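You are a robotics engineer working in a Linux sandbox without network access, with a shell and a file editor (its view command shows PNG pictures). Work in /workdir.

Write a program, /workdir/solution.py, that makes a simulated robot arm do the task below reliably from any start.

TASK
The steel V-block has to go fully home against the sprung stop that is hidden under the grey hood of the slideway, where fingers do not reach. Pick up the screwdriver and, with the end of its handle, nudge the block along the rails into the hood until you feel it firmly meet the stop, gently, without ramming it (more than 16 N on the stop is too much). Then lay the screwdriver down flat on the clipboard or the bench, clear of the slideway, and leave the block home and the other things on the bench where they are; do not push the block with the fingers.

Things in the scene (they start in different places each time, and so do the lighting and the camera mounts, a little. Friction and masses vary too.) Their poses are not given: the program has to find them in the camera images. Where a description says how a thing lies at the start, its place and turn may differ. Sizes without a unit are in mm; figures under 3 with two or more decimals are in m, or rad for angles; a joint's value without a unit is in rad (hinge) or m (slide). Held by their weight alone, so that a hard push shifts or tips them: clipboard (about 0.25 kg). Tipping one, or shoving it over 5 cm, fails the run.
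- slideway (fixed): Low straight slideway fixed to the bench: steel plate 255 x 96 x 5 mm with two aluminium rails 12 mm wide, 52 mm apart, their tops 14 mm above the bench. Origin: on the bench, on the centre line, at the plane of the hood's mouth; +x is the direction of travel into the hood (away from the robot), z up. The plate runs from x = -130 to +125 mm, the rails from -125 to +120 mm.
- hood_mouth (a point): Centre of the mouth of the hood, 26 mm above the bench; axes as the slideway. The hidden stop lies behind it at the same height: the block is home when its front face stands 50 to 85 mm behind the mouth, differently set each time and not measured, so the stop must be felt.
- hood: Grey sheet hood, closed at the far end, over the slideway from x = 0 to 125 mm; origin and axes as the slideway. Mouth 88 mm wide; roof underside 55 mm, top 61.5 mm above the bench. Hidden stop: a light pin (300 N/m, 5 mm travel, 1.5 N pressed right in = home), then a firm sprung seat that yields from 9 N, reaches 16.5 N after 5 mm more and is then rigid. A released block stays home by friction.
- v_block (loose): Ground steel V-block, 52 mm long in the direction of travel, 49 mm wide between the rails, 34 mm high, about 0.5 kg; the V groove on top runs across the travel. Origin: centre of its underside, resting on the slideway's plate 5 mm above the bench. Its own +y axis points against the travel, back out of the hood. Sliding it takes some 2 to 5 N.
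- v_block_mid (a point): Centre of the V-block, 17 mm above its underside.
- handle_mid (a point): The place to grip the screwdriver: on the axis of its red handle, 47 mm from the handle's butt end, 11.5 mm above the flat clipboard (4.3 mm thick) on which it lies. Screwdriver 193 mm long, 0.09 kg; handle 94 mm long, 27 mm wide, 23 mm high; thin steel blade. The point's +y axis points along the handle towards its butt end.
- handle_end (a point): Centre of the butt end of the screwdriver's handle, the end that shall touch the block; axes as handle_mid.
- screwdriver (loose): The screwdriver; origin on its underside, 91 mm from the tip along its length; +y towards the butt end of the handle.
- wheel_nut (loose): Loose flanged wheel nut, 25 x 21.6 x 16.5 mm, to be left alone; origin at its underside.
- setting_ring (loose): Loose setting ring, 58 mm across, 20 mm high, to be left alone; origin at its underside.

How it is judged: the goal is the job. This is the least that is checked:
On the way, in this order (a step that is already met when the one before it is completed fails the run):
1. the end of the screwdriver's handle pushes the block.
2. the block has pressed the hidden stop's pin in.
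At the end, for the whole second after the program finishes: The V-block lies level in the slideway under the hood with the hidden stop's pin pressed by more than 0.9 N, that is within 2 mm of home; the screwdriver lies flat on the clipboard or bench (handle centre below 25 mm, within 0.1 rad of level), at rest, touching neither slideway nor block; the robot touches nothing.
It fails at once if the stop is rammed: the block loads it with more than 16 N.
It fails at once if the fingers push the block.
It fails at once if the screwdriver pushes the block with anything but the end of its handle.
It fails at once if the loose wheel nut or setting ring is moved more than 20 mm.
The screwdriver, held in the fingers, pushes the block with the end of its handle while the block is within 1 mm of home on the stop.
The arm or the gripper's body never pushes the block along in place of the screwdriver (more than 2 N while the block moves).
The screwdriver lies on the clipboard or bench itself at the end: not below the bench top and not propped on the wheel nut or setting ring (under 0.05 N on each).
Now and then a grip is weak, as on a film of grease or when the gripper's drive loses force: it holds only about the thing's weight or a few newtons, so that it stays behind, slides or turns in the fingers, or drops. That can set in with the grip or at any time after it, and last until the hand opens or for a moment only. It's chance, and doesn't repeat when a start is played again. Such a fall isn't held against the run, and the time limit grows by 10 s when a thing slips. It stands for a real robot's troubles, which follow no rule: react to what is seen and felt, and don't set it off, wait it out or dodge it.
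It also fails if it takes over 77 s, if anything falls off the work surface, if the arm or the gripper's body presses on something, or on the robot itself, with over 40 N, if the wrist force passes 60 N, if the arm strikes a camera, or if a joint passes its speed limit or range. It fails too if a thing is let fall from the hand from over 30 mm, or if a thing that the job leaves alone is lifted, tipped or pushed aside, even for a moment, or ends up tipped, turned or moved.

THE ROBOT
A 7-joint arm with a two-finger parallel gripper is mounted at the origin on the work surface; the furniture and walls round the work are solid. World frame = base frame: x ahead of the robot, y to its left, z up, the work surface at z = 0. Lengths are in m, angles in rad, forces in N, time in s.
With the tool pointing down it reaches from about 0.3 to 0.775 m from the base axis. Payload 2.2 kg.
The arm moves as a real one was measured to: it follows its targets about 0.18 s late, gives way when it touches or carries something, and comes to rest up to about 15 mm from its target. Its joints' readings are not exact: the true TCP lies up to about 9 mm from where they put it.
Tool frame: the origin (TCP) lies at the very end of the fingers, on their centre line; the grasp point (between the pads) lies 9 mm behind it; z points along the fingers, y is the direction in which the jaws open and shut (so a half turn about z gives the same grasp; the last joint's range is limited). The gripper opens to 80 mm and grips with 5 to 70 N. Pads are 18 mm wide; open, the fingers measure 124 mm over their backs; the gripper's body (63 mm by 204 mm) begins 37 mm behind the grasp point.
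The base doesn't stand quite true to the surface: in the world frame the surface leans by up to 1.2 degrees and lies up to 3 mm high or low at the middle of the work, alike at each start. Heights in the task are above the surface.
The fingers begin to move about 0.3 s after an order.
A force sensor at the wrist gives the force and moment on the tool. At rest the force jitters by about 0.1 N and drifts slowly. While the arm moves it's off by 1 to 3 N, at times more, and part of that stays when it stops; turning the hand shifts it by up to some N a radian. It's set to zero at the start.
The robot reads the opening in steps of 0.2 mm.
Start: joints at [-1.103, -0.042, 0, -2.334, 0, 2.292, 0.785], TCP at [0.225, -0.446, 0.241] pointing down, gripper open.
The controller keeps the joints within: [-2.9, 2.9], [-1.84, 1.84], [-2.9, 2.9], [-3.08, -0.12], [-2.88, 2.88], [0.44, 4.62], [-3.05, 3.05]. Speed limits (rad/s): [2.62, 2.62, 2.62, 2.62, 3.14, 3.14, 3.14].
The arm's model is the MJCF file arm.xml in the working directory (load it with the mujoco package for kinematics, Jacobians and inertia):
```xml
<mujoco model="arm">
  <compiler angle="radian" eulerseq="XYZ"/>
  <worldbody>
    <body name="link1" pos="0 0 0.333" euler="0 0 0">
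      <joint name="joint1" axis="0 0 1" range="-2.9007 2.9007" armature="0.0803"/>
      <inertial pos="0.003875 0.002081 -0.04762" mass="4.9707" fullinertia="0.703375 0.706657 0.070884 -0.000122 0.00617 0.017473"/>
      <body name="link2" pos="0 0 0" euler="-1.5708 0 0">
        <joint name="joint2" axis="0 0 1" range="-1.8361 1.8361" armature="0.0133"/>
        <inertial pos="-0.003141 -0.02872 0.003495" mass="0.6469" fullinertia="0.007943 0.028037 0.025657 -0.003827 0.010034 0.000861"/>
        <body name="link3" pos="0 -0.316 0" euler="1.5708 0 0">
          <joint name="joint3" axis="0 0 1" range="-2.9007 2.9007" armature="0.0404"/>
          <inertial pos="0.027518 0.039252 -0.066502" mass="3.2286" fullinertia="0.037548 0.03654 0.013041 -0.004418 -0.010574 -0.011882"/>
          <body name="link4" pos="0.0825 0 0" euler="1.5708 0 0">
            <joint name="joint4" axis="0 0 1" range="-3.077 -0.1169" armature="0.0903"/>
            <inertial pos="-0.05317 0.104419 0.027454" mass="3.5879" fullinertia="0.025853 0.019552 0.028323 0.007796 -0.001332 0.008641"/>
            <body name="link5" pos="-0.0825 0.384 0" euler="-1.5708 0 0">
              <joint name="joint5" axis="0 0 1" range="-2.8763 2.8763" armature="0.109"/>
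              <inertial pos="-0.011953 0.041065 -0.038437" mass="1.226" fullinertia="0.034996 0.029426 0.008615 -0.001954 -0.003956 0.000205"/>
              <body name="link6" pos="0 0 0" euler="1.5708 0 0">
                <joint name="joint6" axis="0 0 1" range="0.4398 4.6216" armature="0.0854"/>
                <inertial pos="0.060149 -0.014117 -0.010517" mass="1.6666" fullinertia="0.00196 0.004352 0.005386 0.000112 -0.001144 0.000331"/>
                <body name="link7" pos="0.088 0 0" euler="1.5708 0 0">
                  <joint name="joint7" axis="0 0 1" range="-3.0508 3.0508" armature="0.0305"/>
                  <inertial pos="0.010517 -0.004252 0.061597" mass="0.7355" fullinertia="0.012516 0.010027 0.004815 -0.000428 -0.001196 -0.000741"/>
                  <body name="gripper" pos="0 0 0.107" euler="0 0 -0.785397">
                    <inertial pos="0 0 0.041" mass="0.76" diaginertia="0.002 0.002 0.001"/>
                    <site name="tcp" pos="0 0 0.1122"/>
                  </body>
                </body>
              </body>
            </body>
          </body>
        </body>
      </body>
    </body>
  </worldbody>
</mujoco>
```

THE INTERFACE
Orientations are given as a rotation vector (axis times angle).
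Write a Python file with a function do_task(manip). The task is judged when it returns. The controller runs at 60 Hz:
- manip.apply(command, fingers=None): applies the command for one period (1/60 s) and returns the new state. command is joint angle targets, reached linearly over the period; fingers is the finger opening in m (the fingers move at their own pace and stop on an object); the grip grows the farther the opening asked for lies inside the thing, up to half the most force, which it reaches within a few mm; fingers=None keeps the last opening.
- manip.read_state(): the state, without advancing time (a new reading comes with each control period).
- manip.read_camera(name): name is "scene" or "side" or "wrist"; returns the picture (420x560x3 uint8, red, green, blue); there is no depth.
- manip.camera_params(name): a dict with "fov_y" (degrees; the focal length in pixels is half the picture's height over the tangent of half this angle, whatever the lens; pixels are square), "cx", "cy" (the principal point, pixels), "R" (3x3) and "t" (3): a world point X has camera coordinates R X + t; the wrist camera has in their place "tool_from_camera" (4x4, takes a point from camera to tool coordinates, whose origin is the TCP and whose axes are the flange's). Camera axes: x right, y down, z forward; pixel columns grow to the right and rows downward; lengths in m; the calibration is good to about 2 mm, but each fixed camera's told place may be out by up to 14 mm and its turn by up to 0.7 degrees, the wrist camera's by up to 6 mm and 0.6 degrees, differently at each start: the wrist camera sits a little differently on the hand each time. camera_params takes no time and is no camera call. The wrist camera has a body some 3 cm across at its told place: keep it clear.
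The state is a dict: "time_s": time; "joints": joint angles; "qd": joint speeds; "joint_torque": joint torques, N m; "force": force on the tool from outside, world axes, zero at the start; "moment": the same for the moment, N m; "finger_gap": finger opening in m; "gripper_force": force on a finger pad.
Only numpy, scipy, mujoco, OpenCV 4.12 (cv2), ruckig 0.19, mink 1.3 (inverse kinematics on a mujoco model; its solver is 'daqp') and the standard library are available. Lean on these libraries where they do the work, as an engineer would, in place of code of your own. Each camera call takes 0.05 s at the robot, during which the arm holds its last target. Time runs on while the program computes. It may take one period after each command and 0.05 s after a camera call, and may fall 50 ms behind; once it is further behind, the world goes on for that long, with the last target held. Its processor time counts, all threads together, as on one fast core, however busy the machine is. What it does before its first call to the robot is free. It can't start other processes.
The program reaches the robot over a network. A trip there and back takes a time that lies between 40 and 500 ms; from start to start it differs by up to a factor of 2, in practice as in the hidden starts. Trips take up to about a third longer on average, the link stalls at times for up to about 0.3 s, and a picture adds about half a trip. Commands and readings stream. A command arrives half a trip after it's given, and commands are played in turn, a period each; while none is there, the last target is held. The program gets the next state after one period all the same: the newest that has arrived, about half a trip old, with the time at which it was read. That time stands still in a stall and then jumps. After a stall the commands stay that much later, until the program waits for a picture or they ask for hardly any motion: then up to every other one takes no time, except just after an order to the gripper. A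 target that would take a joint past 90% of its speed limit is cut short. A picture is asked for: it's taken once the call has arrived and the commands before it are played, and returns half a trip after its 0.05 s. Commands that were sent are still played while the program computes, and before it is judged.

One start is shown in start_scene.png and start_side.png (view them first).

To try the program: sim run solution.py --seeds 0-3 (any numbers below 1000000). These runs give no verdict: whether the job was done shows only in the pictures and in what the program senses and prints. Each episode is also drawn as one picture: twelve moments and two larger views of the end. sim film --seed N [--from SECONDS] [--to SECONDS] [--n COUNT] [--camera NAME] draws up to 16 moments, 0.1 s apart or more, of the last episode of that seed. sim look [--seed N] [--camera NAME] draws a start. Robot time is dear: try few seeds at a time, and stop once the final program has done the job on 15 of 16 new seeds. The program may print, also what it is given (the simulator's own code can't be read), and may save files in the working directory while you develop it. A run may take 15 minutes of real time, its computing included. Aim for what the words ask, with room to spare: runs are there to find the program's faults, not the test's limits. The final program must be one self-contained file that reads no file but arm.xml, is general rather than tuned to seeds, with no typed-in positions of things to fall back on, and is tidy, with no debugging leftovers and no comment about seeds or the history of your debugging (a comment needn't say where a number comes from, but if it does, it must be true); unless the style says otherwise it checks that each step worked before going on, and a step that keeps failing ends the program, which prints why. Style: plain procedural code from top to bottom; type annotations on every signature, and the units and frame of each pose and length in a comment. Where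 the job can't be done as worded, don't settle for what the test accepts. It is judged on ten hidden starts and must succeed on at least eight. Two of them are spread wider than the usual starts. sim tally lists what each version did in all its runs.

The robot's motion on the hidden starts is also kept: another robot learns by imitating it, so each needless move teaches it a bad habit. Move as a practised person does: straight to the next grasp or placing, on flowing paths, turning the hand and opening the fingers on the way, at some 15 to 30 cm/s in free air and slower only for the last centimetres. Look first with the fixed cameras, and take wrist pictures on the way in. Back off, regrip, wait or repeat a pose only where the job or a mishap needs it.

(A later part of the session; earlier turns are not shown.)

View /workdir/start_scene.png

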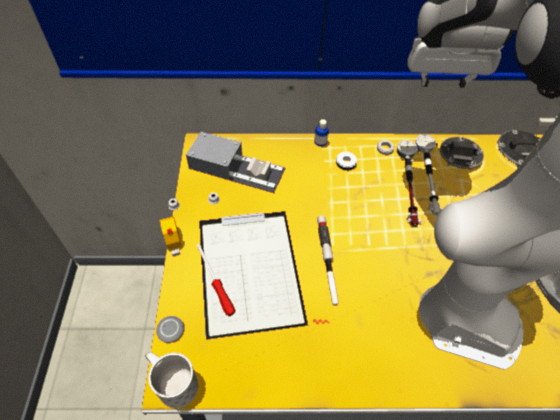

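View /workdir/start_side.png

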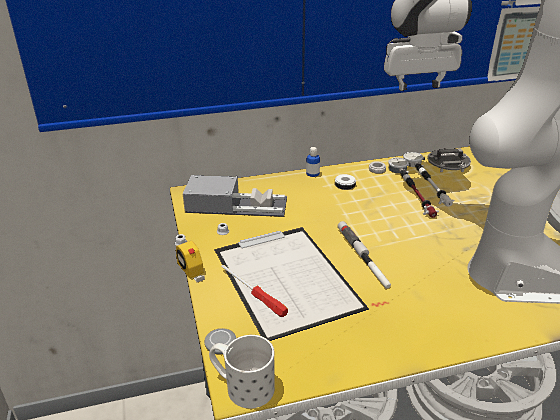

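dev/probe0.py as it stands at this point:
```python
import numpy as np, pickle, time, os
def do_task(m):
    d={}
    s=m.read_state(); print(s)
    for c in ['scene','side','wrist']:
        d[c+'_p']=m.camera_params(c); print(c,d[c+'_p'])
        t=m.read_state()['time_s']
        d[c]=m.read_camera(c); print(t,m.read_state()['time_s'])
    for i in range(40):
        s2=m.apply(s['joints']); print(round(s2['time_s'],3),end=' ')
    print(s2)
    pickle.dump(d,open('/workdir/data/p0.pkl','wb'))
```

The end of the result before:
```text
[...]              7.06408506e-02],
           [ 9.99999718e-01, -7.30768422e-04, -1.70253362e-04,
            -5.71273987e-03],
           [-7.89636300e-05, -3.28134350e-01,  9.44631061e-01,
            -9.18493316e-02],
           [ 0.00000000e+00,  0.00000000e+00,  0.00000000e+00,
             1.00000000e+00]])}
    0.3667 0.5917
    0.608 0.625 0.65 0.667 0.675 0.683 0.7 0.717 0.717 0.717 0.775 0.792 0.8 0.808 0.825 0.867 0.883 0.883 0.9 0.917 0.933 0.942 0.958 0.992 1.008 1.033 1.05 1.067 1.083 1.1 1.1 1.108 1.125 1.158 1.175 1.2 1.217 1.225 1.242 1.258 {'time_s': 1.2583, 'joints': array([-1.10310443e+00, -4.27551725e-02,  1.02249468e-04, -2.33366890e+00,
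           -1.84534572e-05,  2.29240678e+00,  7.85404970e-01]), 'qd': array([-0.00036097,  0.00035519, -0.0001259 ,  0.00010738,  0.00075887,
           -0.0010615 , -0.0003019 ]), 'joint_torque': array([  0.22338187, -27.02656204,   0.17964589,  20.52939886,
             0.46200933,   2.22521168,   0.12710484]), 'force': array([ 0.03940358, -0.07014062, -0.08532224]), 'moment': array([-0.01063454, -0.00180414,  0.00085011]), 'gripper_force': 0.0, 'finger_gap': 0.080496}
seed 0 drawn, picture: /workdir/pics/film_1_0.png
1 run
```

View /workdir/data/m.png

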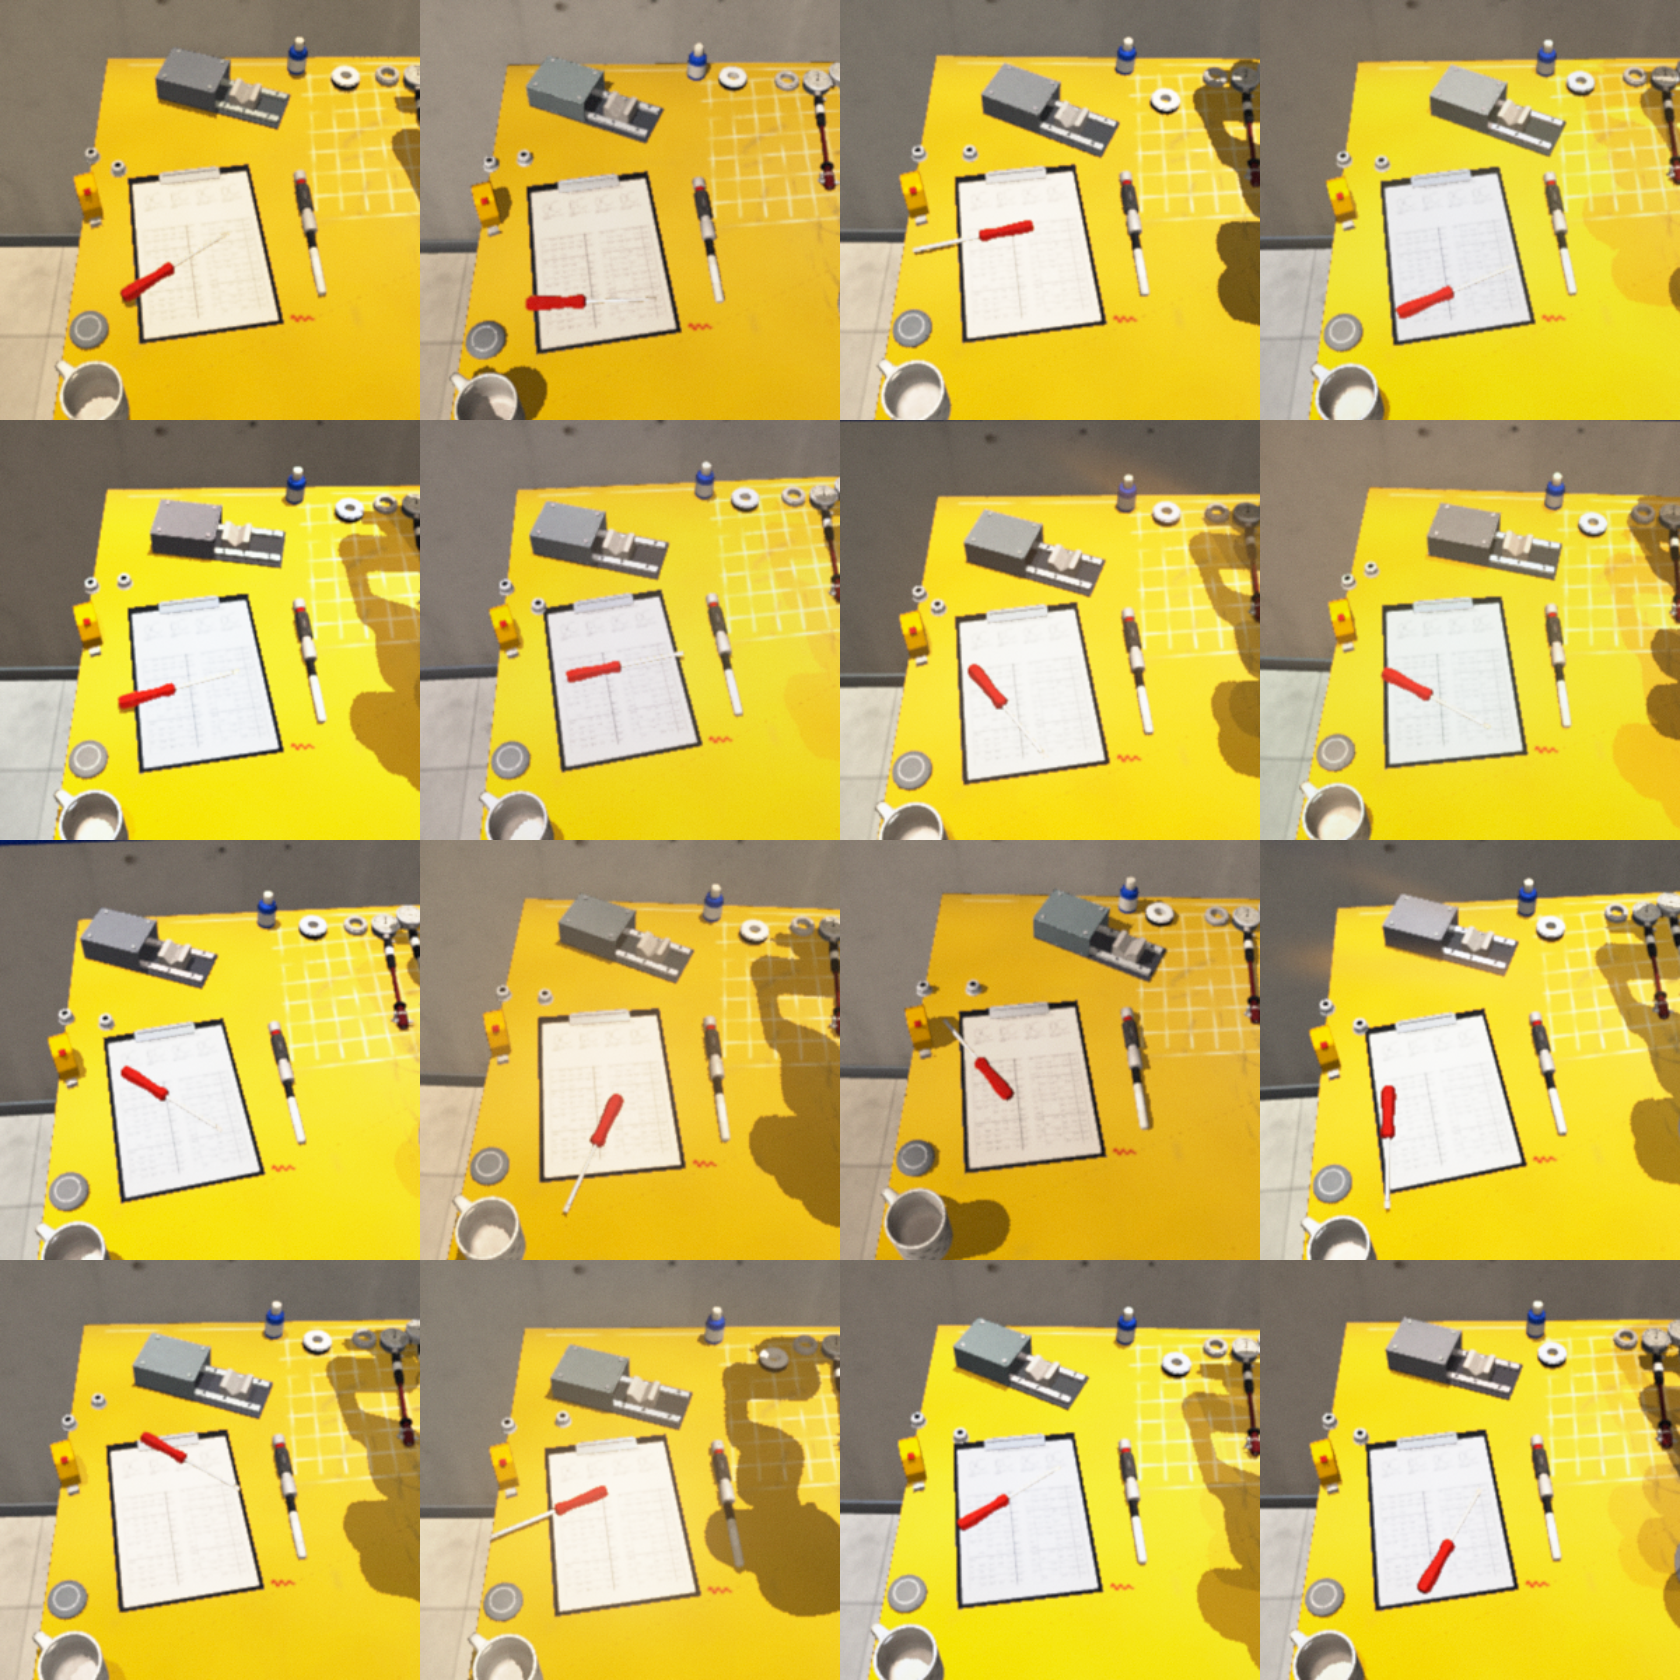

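```bash
cd /workdir; cat > dev/top.py <<'E'
import cv2,numpy as np,pickle
d=pickle.load(open('data/p0.pkl','rb'))
def top(im,p,z=0):
    f=210/np.tan(np.radians(p['fov_y'])/2)
    X,Y=np.meshgrid(np.arange(0.9,0.1,-0.001),np.arange(-0.6,0.4,0.001))
    P=np.stack([X,Y,0*X+z],-1)@p['R'].T+p['t']
    o=cv2.remap(im,(f*P[...,0]/P[...,2]+p['cx']).astype('f4'),(f*P[...,1]/P[...,2]+p['cy']).astype('f4'),cv2.INTER_CUBIC)
    for i in range(0,1000,100):
        cv2.line(o,(0,i),(800,i),(0,0,255));cv2.line(o,(i,0),(i,1000),(0,0,255))
        cv2.putText(o,f'{-0.6+i/1000:.1f}',(2,i-2),0,.5,(0,255,255));cv2.putText(o,f'{0.9-i/1000:.1f}',(i,15),0,.5,(0,255,255))
    print(-p['R'].T@p['t'])
    return o
cv2.imwrite('data/m.png',np.hstack([top(d[c],d[c+'_p']) for c in ['scene','side']])[...,::-1])
cv2.imwrite('data/m2.png',np.hstack([cv2.resize(d[c][130:400,140:340],None,fx=4,fy=4,interpolation=cv2.INTER_CUBIC) for c in ['scene','side']])[...,::-1])
E
python dev/top.py
```

View /workdir/data/m.png

View /workdir/data/m2.png

View /workdir/pics/film_1_0.png

```text
[0.14119743 0.57423348 0.91302624]
[0.19198213 1.05835365 0.70829957]
```

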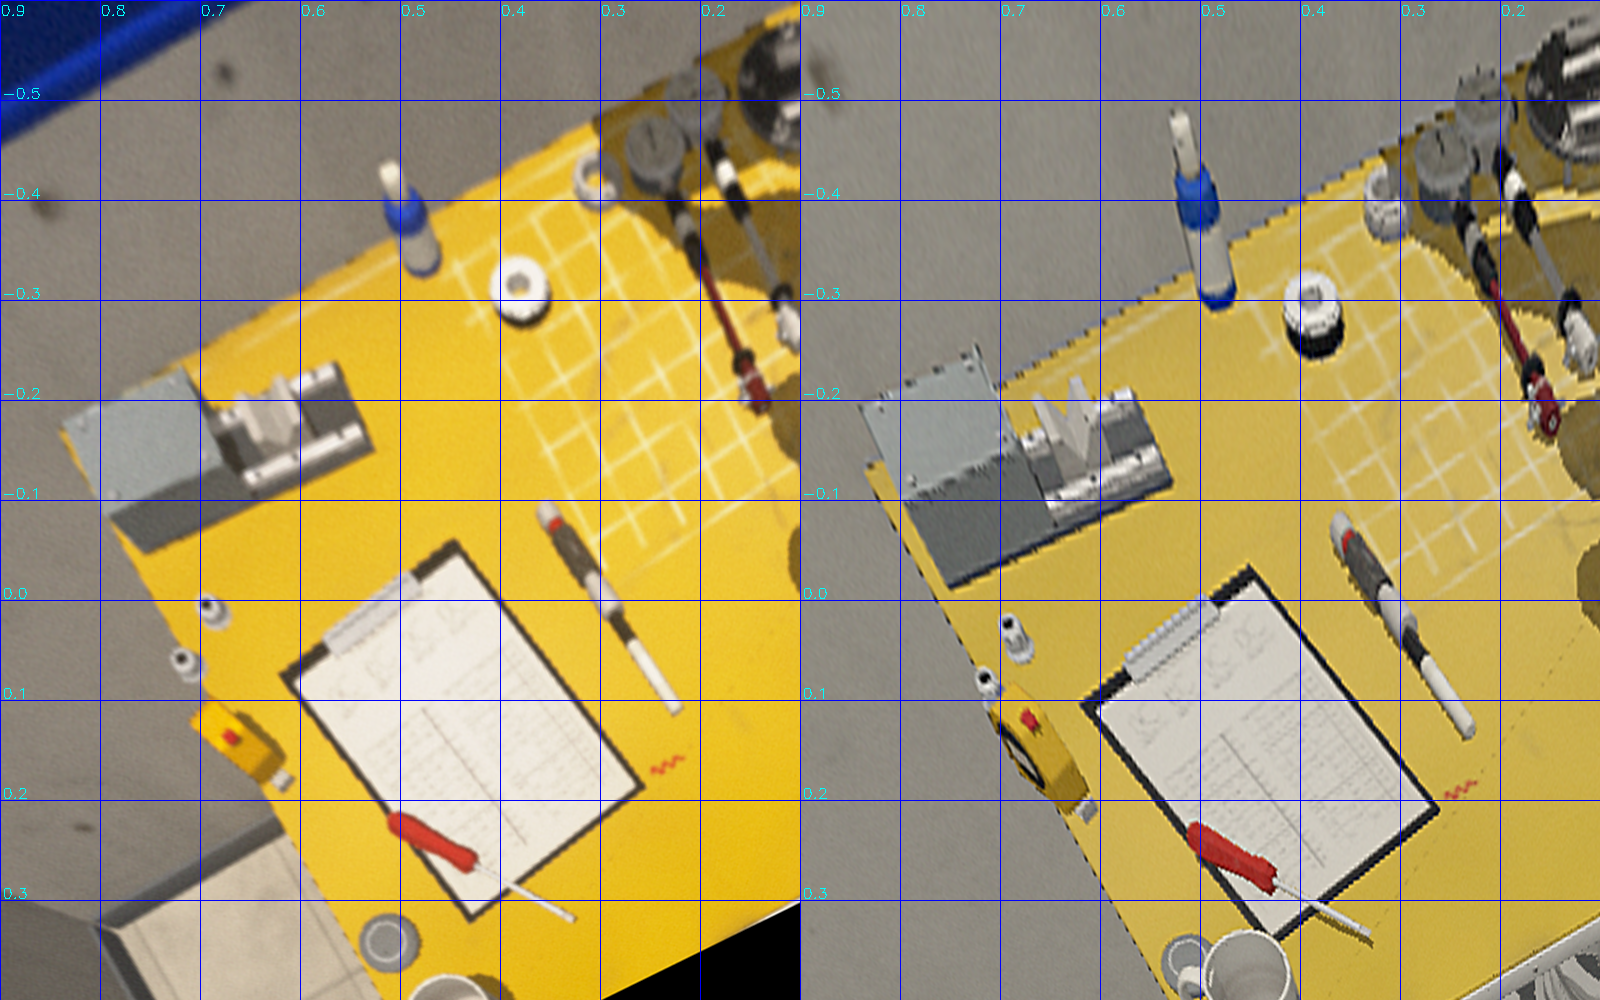

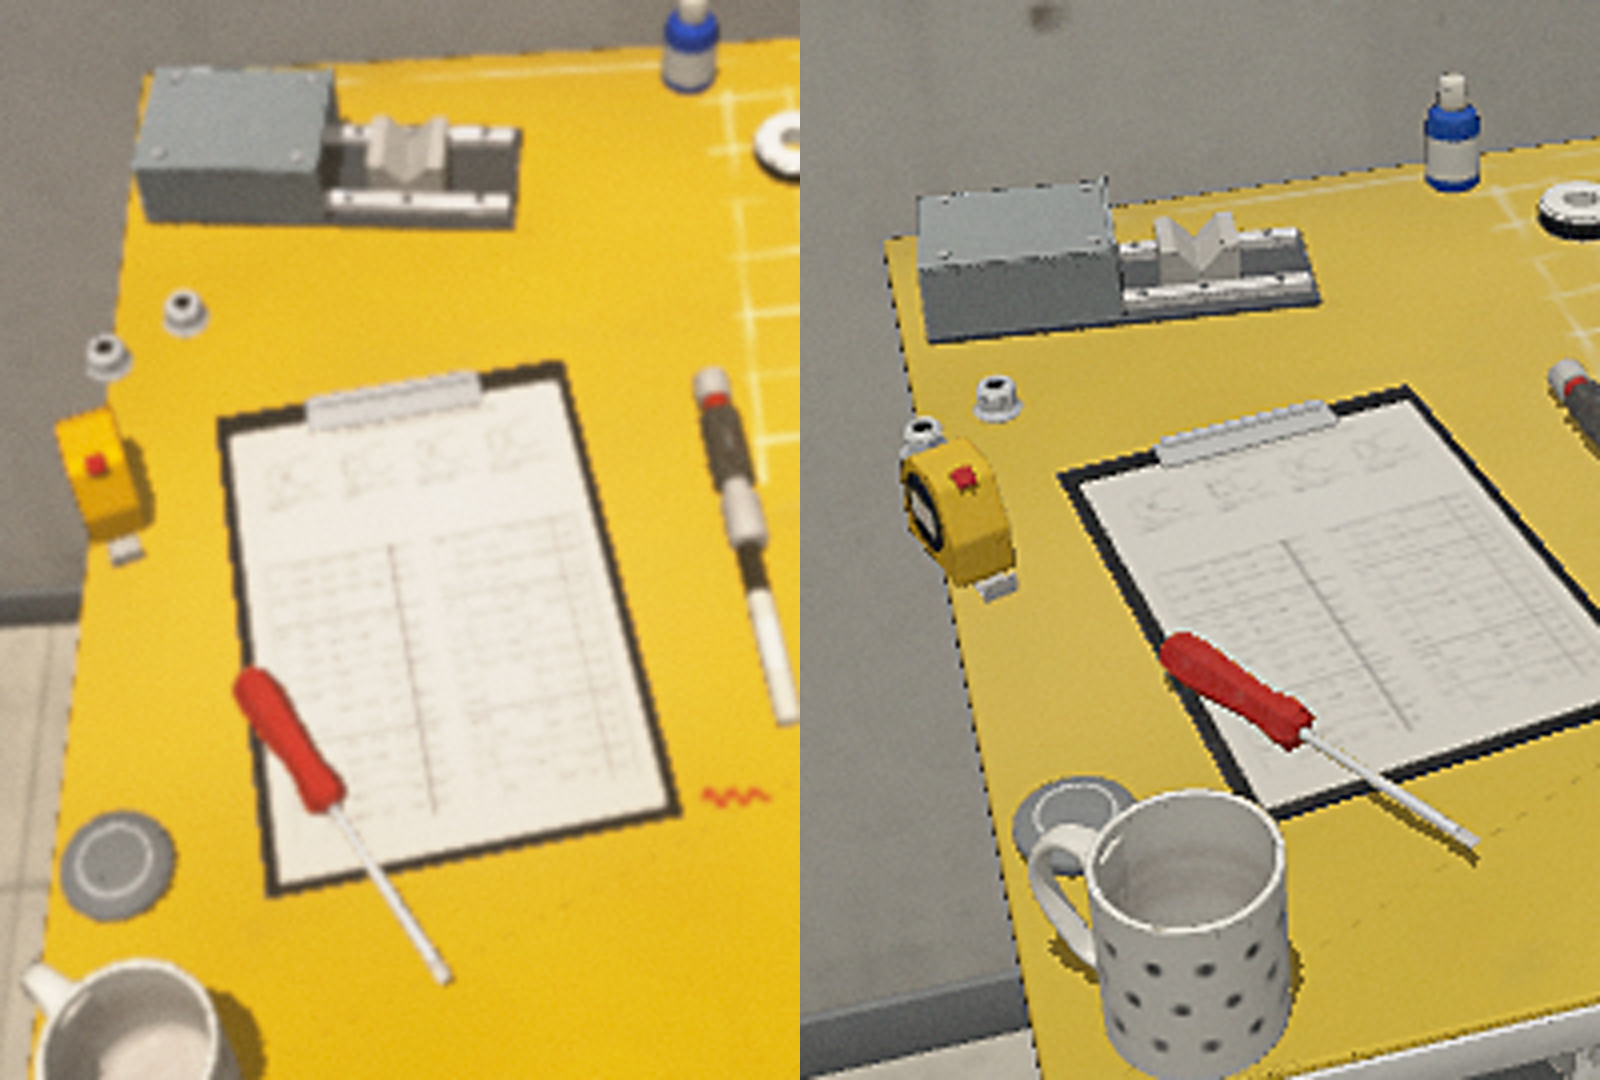

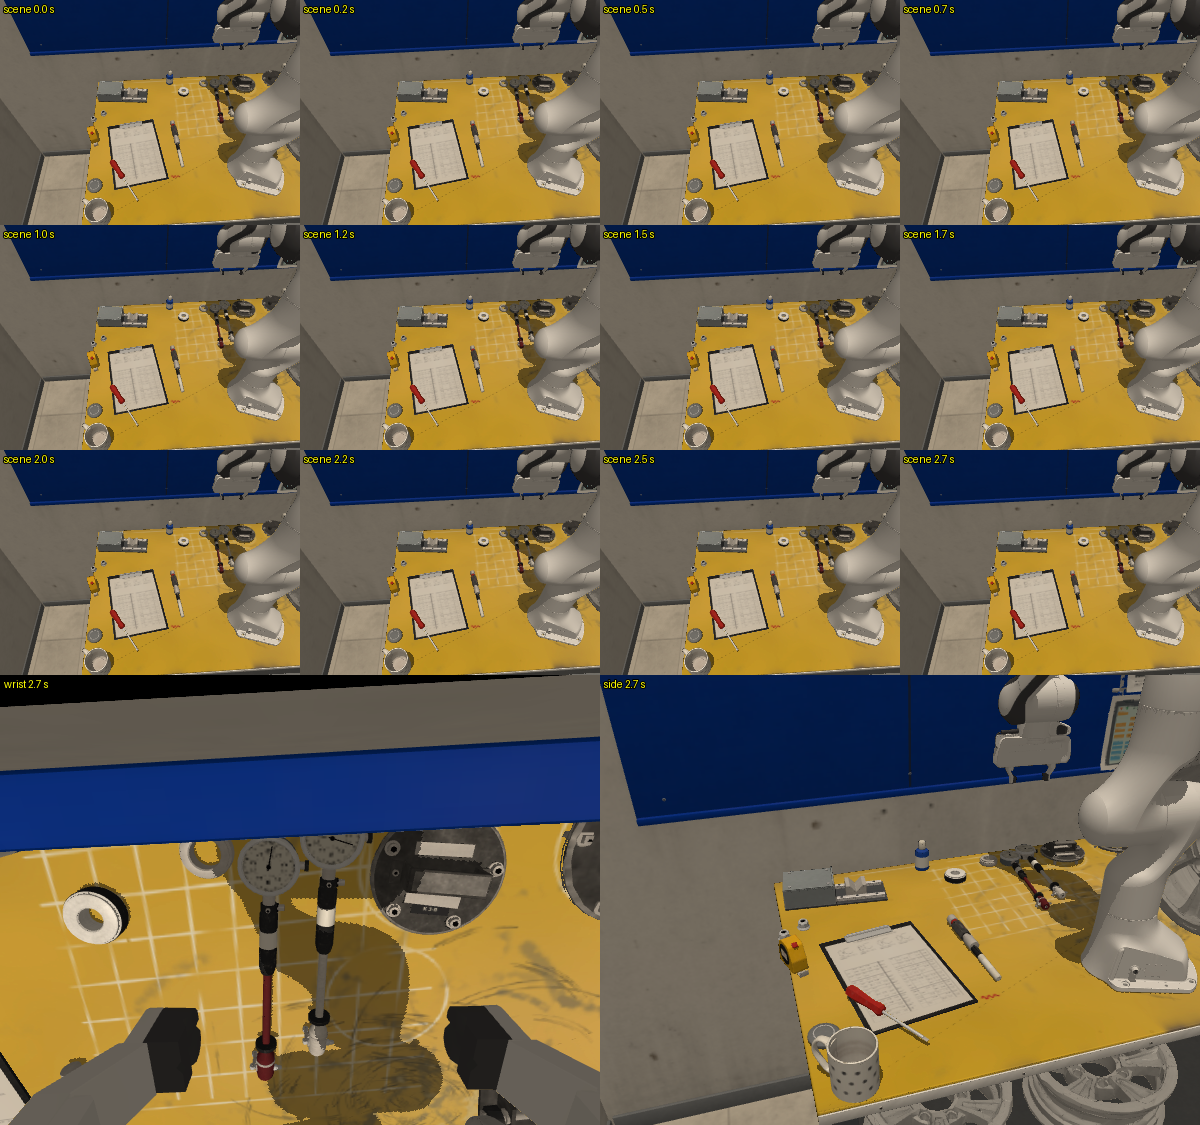

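```bash
cd /workdir; cat > dev/probe1.py <<'E'
import numpy as np, pickle, mujoco, mink
from scipy.spatial.transform import Rotation as Rot
model=mujoco.MjModel.from_xml_path('arm.xml')
cfg=mink.Configuration(model)
task=mink.FrameTask('tcp','site',1.0,1.0); post=mink.PostureTask(model,np.array([0,0,1e-2,0,0,0,0]))
post.set_target(np.zeros(7))
def R(yaw,lean): return (Rot.from_euler('z',yaw)*Rot.from_euler('y',-lean)*Rot.from_euler('x',np.pi)).as_matrix()
def ik(u):
    task.set_target(mink.SE3.from_rotation_and_translation(mink.SO3.from_matrix(R(u[3],u[4])),u[:3]))
    for _ in range(2): cfg.integrate_inplace(mink.solve_ik(cfg,[task,post],1.0,'daqp',damping=1e-6),1.0)
    return cfg.q.copy()
def do_task(m):
    s=m.read_state(); cfg.update(s['joints']); log=[]; pics=[]
    u=np.array([*cfg.get_transform_frame_to_world('tcp','site').translation(),-1.103,0])
    def pic(c='wrist'):
        im=m.read_camera(c); pics.append((c,im,m.read_state(),m.camera_params(c)))
    def go(v,T,f=None,hold=0.8):
        nonlocal u
        v=np.array(v); n=int(T*60)
        for i in range(1,n+1+int(hold*60)):
            a=min(i/n,1); a=a**3*(10-15*a+6*a*a); w=u+(v-u)*a; q=ik(w)
            log.append((w,q,m.apply(q,f)))
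        u=v
    pic('scene');pic('side');pic()
    L=0.3
    go([0.468,0.245,0.14,-0.5,L],3.2);pic()
    go([0.468,0.245,0.07,-0.5,L],1);pic()
    go([0.468,0.245,0.07,-0.5,L],.2,0.05);pic()
    go([0.468,0.245,0.045,-0.5,L],.6);pic()
    go([0.5,0.1,0.15,0,L],1.2,0.027);pic()
    go([0.54,-0.19,0.16,0.42,L],1.6);pic()
    go([0.52,-0.2,0.10,0.42,L],1);pic()
    go([0.52,-0.2,0.07,0.42,L],.6);pic();pic('side');pic('scene')
    go([0.565,-0.18,0.07,0.42,L],5);pic()
    pickle.dump((log,pics),open('/workdir/data/p1.pkl','wb'))
E
sim run dev/probe1.py --seeds 0
cat > dev/a1.py <<'E'
import pickle,numpy as np,cv2,mujoco
log,pics=pickle.load(open('data/p1.pkl','rb'))
ims=[p[1] for p in pics[2:]]
while len(ims)%3: ims.append(ims[0]*0)
cv2.imwrite('data/m.png',np.vstack([np.hstack(ims[i:i+3]) for i in range(0,len(ims),3)])[...,::-1])
m=mujoco.MjModel.from_xml_path('arm.xml');d=mujoco.MjData(m)
def fk(q): d.qpos[:]=q;mujoco.mj_kinematics(m,d);return d.site_xpos[0].copy()
np.set_printoptions(precision=1,suppress=True,linewidth=200)
for w,q,s in log[::15]: print(f"{s['time_s']:.2f}",w[:3]*1e3,(fk(s['joints'])-w[:3])*1e3,(s['joints']-q)*1e3,s['force'],round(s['finger_gap'],4))
E
python dev/a1.py; python -c "import matplotlib"
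```

View /workdir/data/m.png

```text
seed 0: ran (26.12 s, 0.1 s of it while the program computed)
  peaks (forces smoothed over 0.04 s; joint_speed as a share of its limit): {'wrist_N': 1.31, 'joint_speed': 0.59}
seed 0 drawn, picture: /workdir/pics/film_2_0.png
1 run
0.61 [ 225.6 -446.5  242. ] [-0. -0. -0.] [-0.1 -0.7  0.1 -1.2  0.   2.  -0. ] [ 0.1 -0.   0.1] 0.0805
0.87 [ 226.8 -443.   241.4] [-1.2 -3.5  0.5] [-5.5  6.4  0.1  9.2  0.  -2.8 -2.3] [ 0.  -0.1 -0.2] 0.0805
1.10 [ 233.5 -424.   238.6] [ -7.7 -22.4   3.3] [-35.2  44.2   0.1  64.1   0.2 -28.2 -16.1] [-0.2 -0.2 -0.2] 0.0805
1.34 [ 248.1 -382.3  232.5] [-16.7 -56.9   6.4] [-91.3 120.3   0.2 165.4   2.1 -78.3 -53.7] [-0.8 -0.2 -1.2] 0.0805
1.58 [ 271.  -317.   222.9] [-25.7 -94.4   9.2] [-173.2  190.7    1.7  249.2   11.2 -116.4 -120.5] [-0.7  0.1  0.6] 0.0805
1.87 [ 300.8 -232.   210.3] [ -27.5 -114.4   12.3] [-259.   196.     7.5  250.6   41.7 -124.2 -209.7] [ 0.6 -1.4  0.3] 0.0805
2.11 [ 335.  -134.5  195.9] [ -31.3 -131.6   15.6] [-361.4  132.2   14.5  193.6  109.4 -131.5 -344.6] [-0.3 -0.3  0.6] 0.0805
2.34 [370.3 -33.7 181.1] [ -36.8 -141.4   18.2] [-413.7  -18.8   19.6   64.2  187.3 -131.6 -458.9] [0.4 1.1 0.1] 0.0805
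2.61 [403.4  60.6 167.2] [ -38.4 -126.6   21.3] [-338.9 -178.2   20.4  -96.5  215.8  -86.7 -431.2] [-1.  -0.7 -1.1] 0.0805
2.86 [431.1 139.7 155.5] [ -45.6 -108.7   22.1] [-249.2 -254.8   20.4 -213.2  174.1  -18.  -318.1] [-0.6 -1.   0.1] 0.0805
3.12 [451.3 197.4 147. ] [-39.3 -81.6  19.7] [-162.5 -218.5   20.4 -214.3  104.5   17.4 -183. ] [ 0.3  0.4 -1. ] 0.0805
3.34 [463.1 231.1 142. ] [-29.8 -55.9  14. ] [-107.5 -156.9   20.4 -172.2   65.9   34.1 -106.8] [-0.1 -1.1 -1.1] 0.0805
3.62 [467.6 243.8 140.2] [-17.  -21.9   5.3] [-50.9 -72.3  19.6 -89.4  40.1  29.8 -54. ] [-1.   0.1 -1.6] 0.0805
3.87 [468. 245. 140.] [-9.  -5.2  1.4] [-23.6 -28.2  16.8 -38.4  31.   18.5 -36.4] [-0.1  0.2 -0.7] 0.0805
4.11 [468. 245. 140.] [-6.  -2.3  0.6] [-18.2 -16.9  14.6 -24.6  28.7  15.  -34. ] [-0.6 -0.1 -0.3] 0.0805
4.36 [468. 245. 140.] [-5.5 -2.7  0.7] [-18.2 -16.7  13.6 -23.8  28.1  14.8 -34. ] [-0.7 -0.1 -0.4] 0.0805
4.79 [468. 245. 140.] [-5.5 -2.7  0.7] [-18.2 -16.6  13.7 -23.8  28.1  14.8 -34. ] [-0.7 -0.2 -0.4] 0.0805
5.08 [468.  245.  131.5] [-5.5 -2.7  9.2] [-14.8 -37.3  13.7 -26.   48.5  -1.5 -53.7] [-0.6 -0.2 -0.5] 0.0805
5.33 [468.  245.  102.8] [-6.5 -3.8 33.2] [  -2.5  -99.8   13.2  -38.5  108.1  -52.4 -110.7] [-0.7 -0.2 -0.5] 0.0805
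5.57 [468.  245.   76.1] [-8.8 -4.4 37.9] [   9.6 -118.1    8.4  -52.9  124.6  -64.4 -125.1] [-1.3 -0.9  0.9] 0.0805
5.81 [468. 245.  70.] [-10.2  -3.7  14.5] [  9.6 -57.8   2.1 -40.2  66.  -28.8 -67.5] [-0.1 -0.5 -0.2] 0.0805
6.07 [468. 245.  70.] [-8.6 -3.1  1. ] [  5.  -18.2   1.2 -22.7  33.5 -12.1 -34.2] [-0.7  0.2 -0.4] 0.0805
6.33 [468. 245.  70.] [-7.  -2.2  1.7] [  4.9 -16.8   1.2 -18.7  32.2 -12.1 -32. ] [-0.8 -0.4 -0.1] 0.0805
6.56 [468. 245.  70.] [-6.8 -2.2  1.8] [  4.9 -16.8   1.2 -18.4  32.2 -12.1 -31.8] [-0.7 -0.3 -0.5] 0.0805
7.01 [468. 245.  70.] [-6.8 -2.2  1.8] [  4.9 -16.8   1.2 -18.4  32.2 -12.1 -31.7] [-0.6 -0.2 -0.3] 0.0805
7.28 [468. 245.  70.] [-6.9 -2.2  1.8] [  4.9 -16.8   1.2 -18.4  32.1 -12.1 -31.8] [-0.6 -0.  -0.3] 0.0772
7.53 [468. 245.  70.] [-6.9 -2.2  1.8] [  4.9 -16.8   1.3 -18.4  32.2 -12.1 -31.8] [-0.7 -0.1 -0.4] 0.0541
7.78 [468. 245.  70.] [-6.9 -2.2  1.8] [  4.9 -16.8   1.3 -18.4  32.1 -12.1 -31.8] [-0.6 -0.1 -0.6] 0.0499
8.25 [468.  245.   63.7] [-6.9 -2.2  8.1] [  7.8 -33.9   1.2 -24.9  53.3 -20.4 -51.5] [-0.6 -0.2 -0.2] 0.0499
8.51 [468.  245.   46.9] [-7.5 -2.4 22.3] [ 14.3 -74.2   1.3 -43.4  92.6 -37.6 -89.1] [-0.9  0.7  0.1] 0.0499
8.73 [468. 245.  45.] [-8.7 -3.2 11.5] [  9.2 -46.9   1.2 -36.3  53.  -23.4 -53.3] [ 0.1 -0.   0.1] 0.0499
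9.00 [468. 245.  45.] [-8.1 -3.1  2.3] [  5.4 -20.3   1.3 -23.5  33.4 -13.7 -33.3] [-0.7 -0.5 -0.3] 0.0499
9.24 [468. 245.  45.] [-7.  -2.5  2.7] [  5.4 -19.3   1.3 -20.8  32.8 -13.7 -32.3] [-0.7 -0.2 -0.4] 0.0499
9.74 [468.1 244.8  45.2] [-6.9 -2.2  2.5] [  5.9 -18.7   1.3 -20.   32.8 -14.1 -30.9] [-1.  -0.2 -0.2] 0.0499
10.01 [471.8 227.8  57.5] [-10.6  14.6  -9.7] [ 46.5  23.7   1.3  16.6  34.2 -39.2  63.5] [-1.   0.1 -0.5] 0.0499
10.27 [482.3 180.   92. ] [-12.8  53.9 -41.1] [131.6 134.7   1.  110.1 -53.7 -87.7 364.7] [-2.5  0.8 -1.8] 0.0368
10.52 [493.9 127.5 130.1] [ -2.3  66.  -53.5] [ 130.9  188.1   -3.8  154.8 -319.1  -76.8  659.9] [-0.6 -0.6 -0.5] 0.027
10.76 [499.6 101.7 148.8] [  8.1  35.3 -31.9] [  53.2  124.4   -7.3   98.3 -296.1  -20.7  575.8] [-1.6 -2.5  1.8] 0.027
11.02 [500. 100. 150.] [10.   5.1 -5.6] [ 10.6  39.9  -7.3  44.7 -71.  -16.4 162.5] [-0.4 -1.6  0.8] 0.027
11.23 [500. 100. 150.] [ 6.9  1.6 -3.1] [  7.7  24.6  -7.4  30.5 -34.7 -16.4  61.3] [-1.3  0.3 -0.2] 0.027
11.50 [500. 100. 150.] [ 5.7  1.4 -4.1] [  7.7  24.6  -7.3  28.  -34.1 -16.4  47. ] [-1.1 -0.3 -0.8] 0.027
11.97 [500.   99.8 150. ] [ 5.6  1.6 -4.1] [  8.   24.7  -7.3  28.  -34.8 -16.5  46.6] [-1.  -0.3 -0.4] 0.027
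12.19 [502.3  83.7 150.6] [ 3.4 17.7 -4.7] [  34.8   28.2   -7.3   35.5 -104.2  -25.7  162. ] [-0.9 -0.4 -0.5] 0.027
12.46 [509.7  29.9 152.4] [-2.1 61.1 -6.7] [ 100.7   30.7   -7.3   33.2 -304.6  -24.7  481.4] [-2.2  1.5  0.4] 0.027
12.72 [520.8 -50.7 155.2] [-5.7 90.6 -8.3] [ 161.4    5.4   -7.7  -34.7 -348.9   50.7  651.8] [-1.9 -0.7 -0.6] 0.027
12.95 [ 531.6 -129.1  157.9] [-14.5  95.4  -8.7] [ 201.   -48.8  -10.5 -136.3 -190.7  149.8  591.7] [-1.5 -1.5  0.7] 0.027
13.20 [ 538.3 -177.9  159.6] [-17.3  66.3   0.1] [ 144.4  -87.4  -12.  -153.1  -67.4  128.4  331.3] [-1.9 -0.8  1. ] 0.027
13.46 [ 540. -190.  160.] [-12.6  19.2   4. ] [ 48.2 -55.9 -12.1 -79.8 -37.3  53.4 124.4] [-1.3 -1.   1.5] 0.027
13.70 [ 540. -190.  160.] [-8.   0.7  2. ] [ 13.6 -24.2 -12.1 -33.3 -34.5  20.9  53.9] [-1.2 -1.3 -0.5] 0.027
13.96 [ 540. -190.  160.] [-6.   1.1  1.1] [ 13.3 -18.1 -10.5 -26.4 -34.3  18.3  45.7] [-1.9 -0.8  0.2] 0.027
14.21 [ 540. -190.  160.] [-5.9  1.2  1.2] [ 13.3 -18.1 -10.2 -26.1 -34.3  18.2  44.8] [-1.4 -0.7 -0.1] 0.027
14.67 [ 539.3 -190.4  157.9] [-5.2  1.5  3.4] [ 13.6 -21.5 -10.2 -24.4 -39.2  13.8  50.3] [-1.4 -0.8 -0.2] 0.027
14.90 [ 533.1 -193.5  139.2] [ 0.9  4.7 21.4] [ 15.8 -51.4 -10.2 -11.9 -81.9 -23.6  99.9] [-1.7 -1.  -0.1] 0.027
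15.17 [ 524.2 -197.9  112.6] [ 6.6  9.1 34.8] [  16.3  -75.1  -10.2   -1.3 -117.3  -65.7  142.4] [-1.9  0.3  0.3] 0.027
15.42 [ 520.1 -199.9  100.3] [ 5.   5.9 20. ] [ 12.8 -43.1 -10.2   0.5 -83.9 -44.1 105.4] [-1.5 -1.6  0.8] 0.027
15.64 [ 520. -200.  100.] [0.5 3.  2.9] [ 11.8  -7.6 -10.2   0.5 -40.9 -16.6  56.3] [-0.7 -1.4 -0.8] 0.027
15.90 [ 520. -200.  100.] [0.  2.4 0.9] [ 11.8  -3.2 -10.2   0.5 -34.5 -12.   46.8] [-1.2 -0.7 -0.4] 0.027
16.16 [ 520. -200.  100.] [0.1 2.4 0.9] [ 11.8  -3.2 -10.2   0.5 -34.4 -11.7  46.3] [-1.3 -0.6 -0.2] 0.027
16.65 [ 520.  -200.    98.4] [0.  2.4 2.5] [ 11.1  -7.2 -10.2  -0.6 -39.3 -14.3  50.7] [-1.3 -0.7 -0.2] 0.027
16.89 [ 520. -200.   79.] [ 0.   2.3 21.8] [  2.3 -56.6 -10.2 -16.4 -96.4 -42.6 103.7] [-0.8 -0.8  0.1] 0.027
17.14 [ 520. -200.   70.] [-3.4  1.4 19. ] [ -1.8 -55.8  -8.5 -25.1 -76.6 -35.5  84.7] [-0.8 -0.   0.7] 0.027
17.39 [ 520. -200.   70.] [-8.4  1.6  2.2] [ -1.7 -21.   -4.2 -24.5 -40.2 -10.4  46.7] [-1.3 -0.9 -0.9] 0.027
17.65 [ 520. -200.   70.] [-7.3  1.3  1.9] [ -1.5 -18.   -3.7 -21.3 -38.4  -8.6  43.8] [-1.3 -0.7 -0.6] 0.027
17.89 [ 520. -200.   70.] [-6.9  1.2  2.2] [ -1.5 -18.   -3.7 -20.6 -38.3  -8.6  43.7] [-1.5 -0.6 -0.3] 0.027
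18.83 [ 520. -200.   70.] [-7.   1.1  2.1] [ -1.6 -18.   -3.7 -20.6 -38.2  -8.6  43.5] [-1.5 -0.7 -0.3] 0.027
19.07 [ 520.3 -199.9   70. ] [-7.2  1.   2.2] [ -1.9 -18.4  -3.7 -21.3 -37.7  -8.6  42.6] [-1.4 -0.9 -0.3] 0.027
19.34 [ 521.1 -199.5   70. ] [-7.9  0.8  2.2] [ -2.7 -19.4  -3.7 -22.7 -36.3  -8.4  40.2] [-1.5 -0.8 -0.6] 0.027
19.58 [ 522.4 -198.9   70. ] [-8.6  0.4  2.5] [ -3.6 -21.3  -3.6 -24.9 -33.6  -8.   35.9] [-1.2 -0.7 -0.4] 0.027
19.82 [ 524.3 -198.1   70. ] [-9.7  0.1  2.9] [ -4.7 -24.1  -3.5 -28.  -29.8  -7.5  29.6] [-1.6 -1.  -0.1] 0.027
20.07 [ 526.9 -196.9   70. ] [-10.7  -0.2   3.7] [ -5.6 -27.5  -3.3 -31.6 -24.6  -6.8  21.2] [-1.2 -0.9 -0.7] 0.027
20.32 [ 530.1 -195.5   70. ] [-11.7  -0.6   3.8] [ -6.5 -29.4  -3.2 -34.2 -18.3  -5.9  11. ] [-1.2 -0.8 -0.3] 0.027
20.57 [ 533.8 -193.9   70. ] [-12.3  -1.    3.8] [ -7.  -30.   -3.  -35.7 -10.9  -4.7  -0.8] [-1.2 -1.  -0.4] 0.027
20.82 [ 537.8 -192.1   70. ] [-12.9  -1.4   3.7] [ -7.5 -30.8  -2.9 -37.3  -2.8  -3.4 -13.7] [-1.6 -1.  -0.5] 0.027
21.07 [ 541.9 -190.2   70. ] [-13.1  -1.7   3.7] [ -7.5 -31.   -2.7 -38.1   5.7  -1.9 -27.1] [-1.  -1.1 -0.4] 0.027
21.33 [ 546.1 -188.4   70. ] [-13.2  -1.8   3.6] [ -7.3 -30.8  -2.5 -38.5  14.4  -0.3 -38.1] [-1.  -0.8 -0.4] 0.027
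21.58 [ 550.2 -186.6   70. ] [-12.8  -1.6   3.6] [ -6.2 -30.6  -2.2 -38.4  22.8   1.4 -43. ] [-1.7 -0.6 -0.6] 0.027
21.84 [ 553.9 -184.9   70. ] [-12.1  -1.2   3.6] [ -4.8 -29.7  -2.  -37.4  30.3   2.9 -45.9] [-0.8 -0.7  0. ] 0.027
22.09 [ 557.3 -183.4   70. ] [-11.6  -1.2   3.6] [ -4.  -28.9  -1.9 -36.7  31.5   4.4 -45.6] [-1.3 -1.1 -0.1] 0.027
22.15 [ 560.  -182.2   70. ] [-13.6  -2.1   3.6] [ -6.1 -31.7  -1.9 -41.6  35.5   5.7 -51.8] [-1.5 -0.8 -0.7] 0.027
22.58 [ 562.2 -181.3   70. ] [-11.4  -1.4   3.4] [ -3.8 -27.9  -1.8 -36.5  32.    6.7 -45.5] [-1.5 -0.8 -0.3] 0.027
22.84 [ 563.7 -180.6   70. ] [-10.6  -1.3   3.5] [ -2.9 -26.9  -1.8 -35.   29.9   7.5 -42.7] [-1.  -0.6 -0.5] 0.027
23.08 [ 564.5 -180.2   70. ] [-9.5 -0.7  3.4] [ -1.4 -25.   -1.7 -32.3  27.8   7.9 -39.1] [-1.7 -0.8 -0.1] 0.027
23.31 [ 564.9 -180.    70. ] [-8.5 -0.5  3.3] [ -0.5 -23.4  -1.7 -30.   26.    8.1 -36.2] [-1.6 -0.7 -0.4] 0.027
23.59 [ 565. -180.   70.] [-7.6 -0.2  3.3] [  0.4 -21.7  -1.7 -27.6  24.2   8.2 -33.3] [-1.  -0.8 -0.2] 0.027
23.81 [ 565. -180.   70.] [-7.2 -0.1  3.2] [  0.8 -21.1  -1.7 -26.6  23.6   8.1 -32.3] [-1.4 -0.9 -0.3] 0.027
24.06 [ 565. -180.   70.] [-7.2 -0.1  3.2] [  0.8 -20.9  -1.8 -26.5  23.5   8.2 -32.2] [-1.5 -0.9 -0.4] 0.027
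24.32 [ 565. -180.   70.] [-7.2 -0.1  3.2] [  0.8 -20.9  -1.7 -26.5  23.5   8.1 -32.2] [-1.4 -0.9 -0.3] 0.027
Traceback (most recent call last):
  File "<string>", line 1, in <module>
    import matplotlib
ModuleNotFoundError: No module named 'matplotlib'
```

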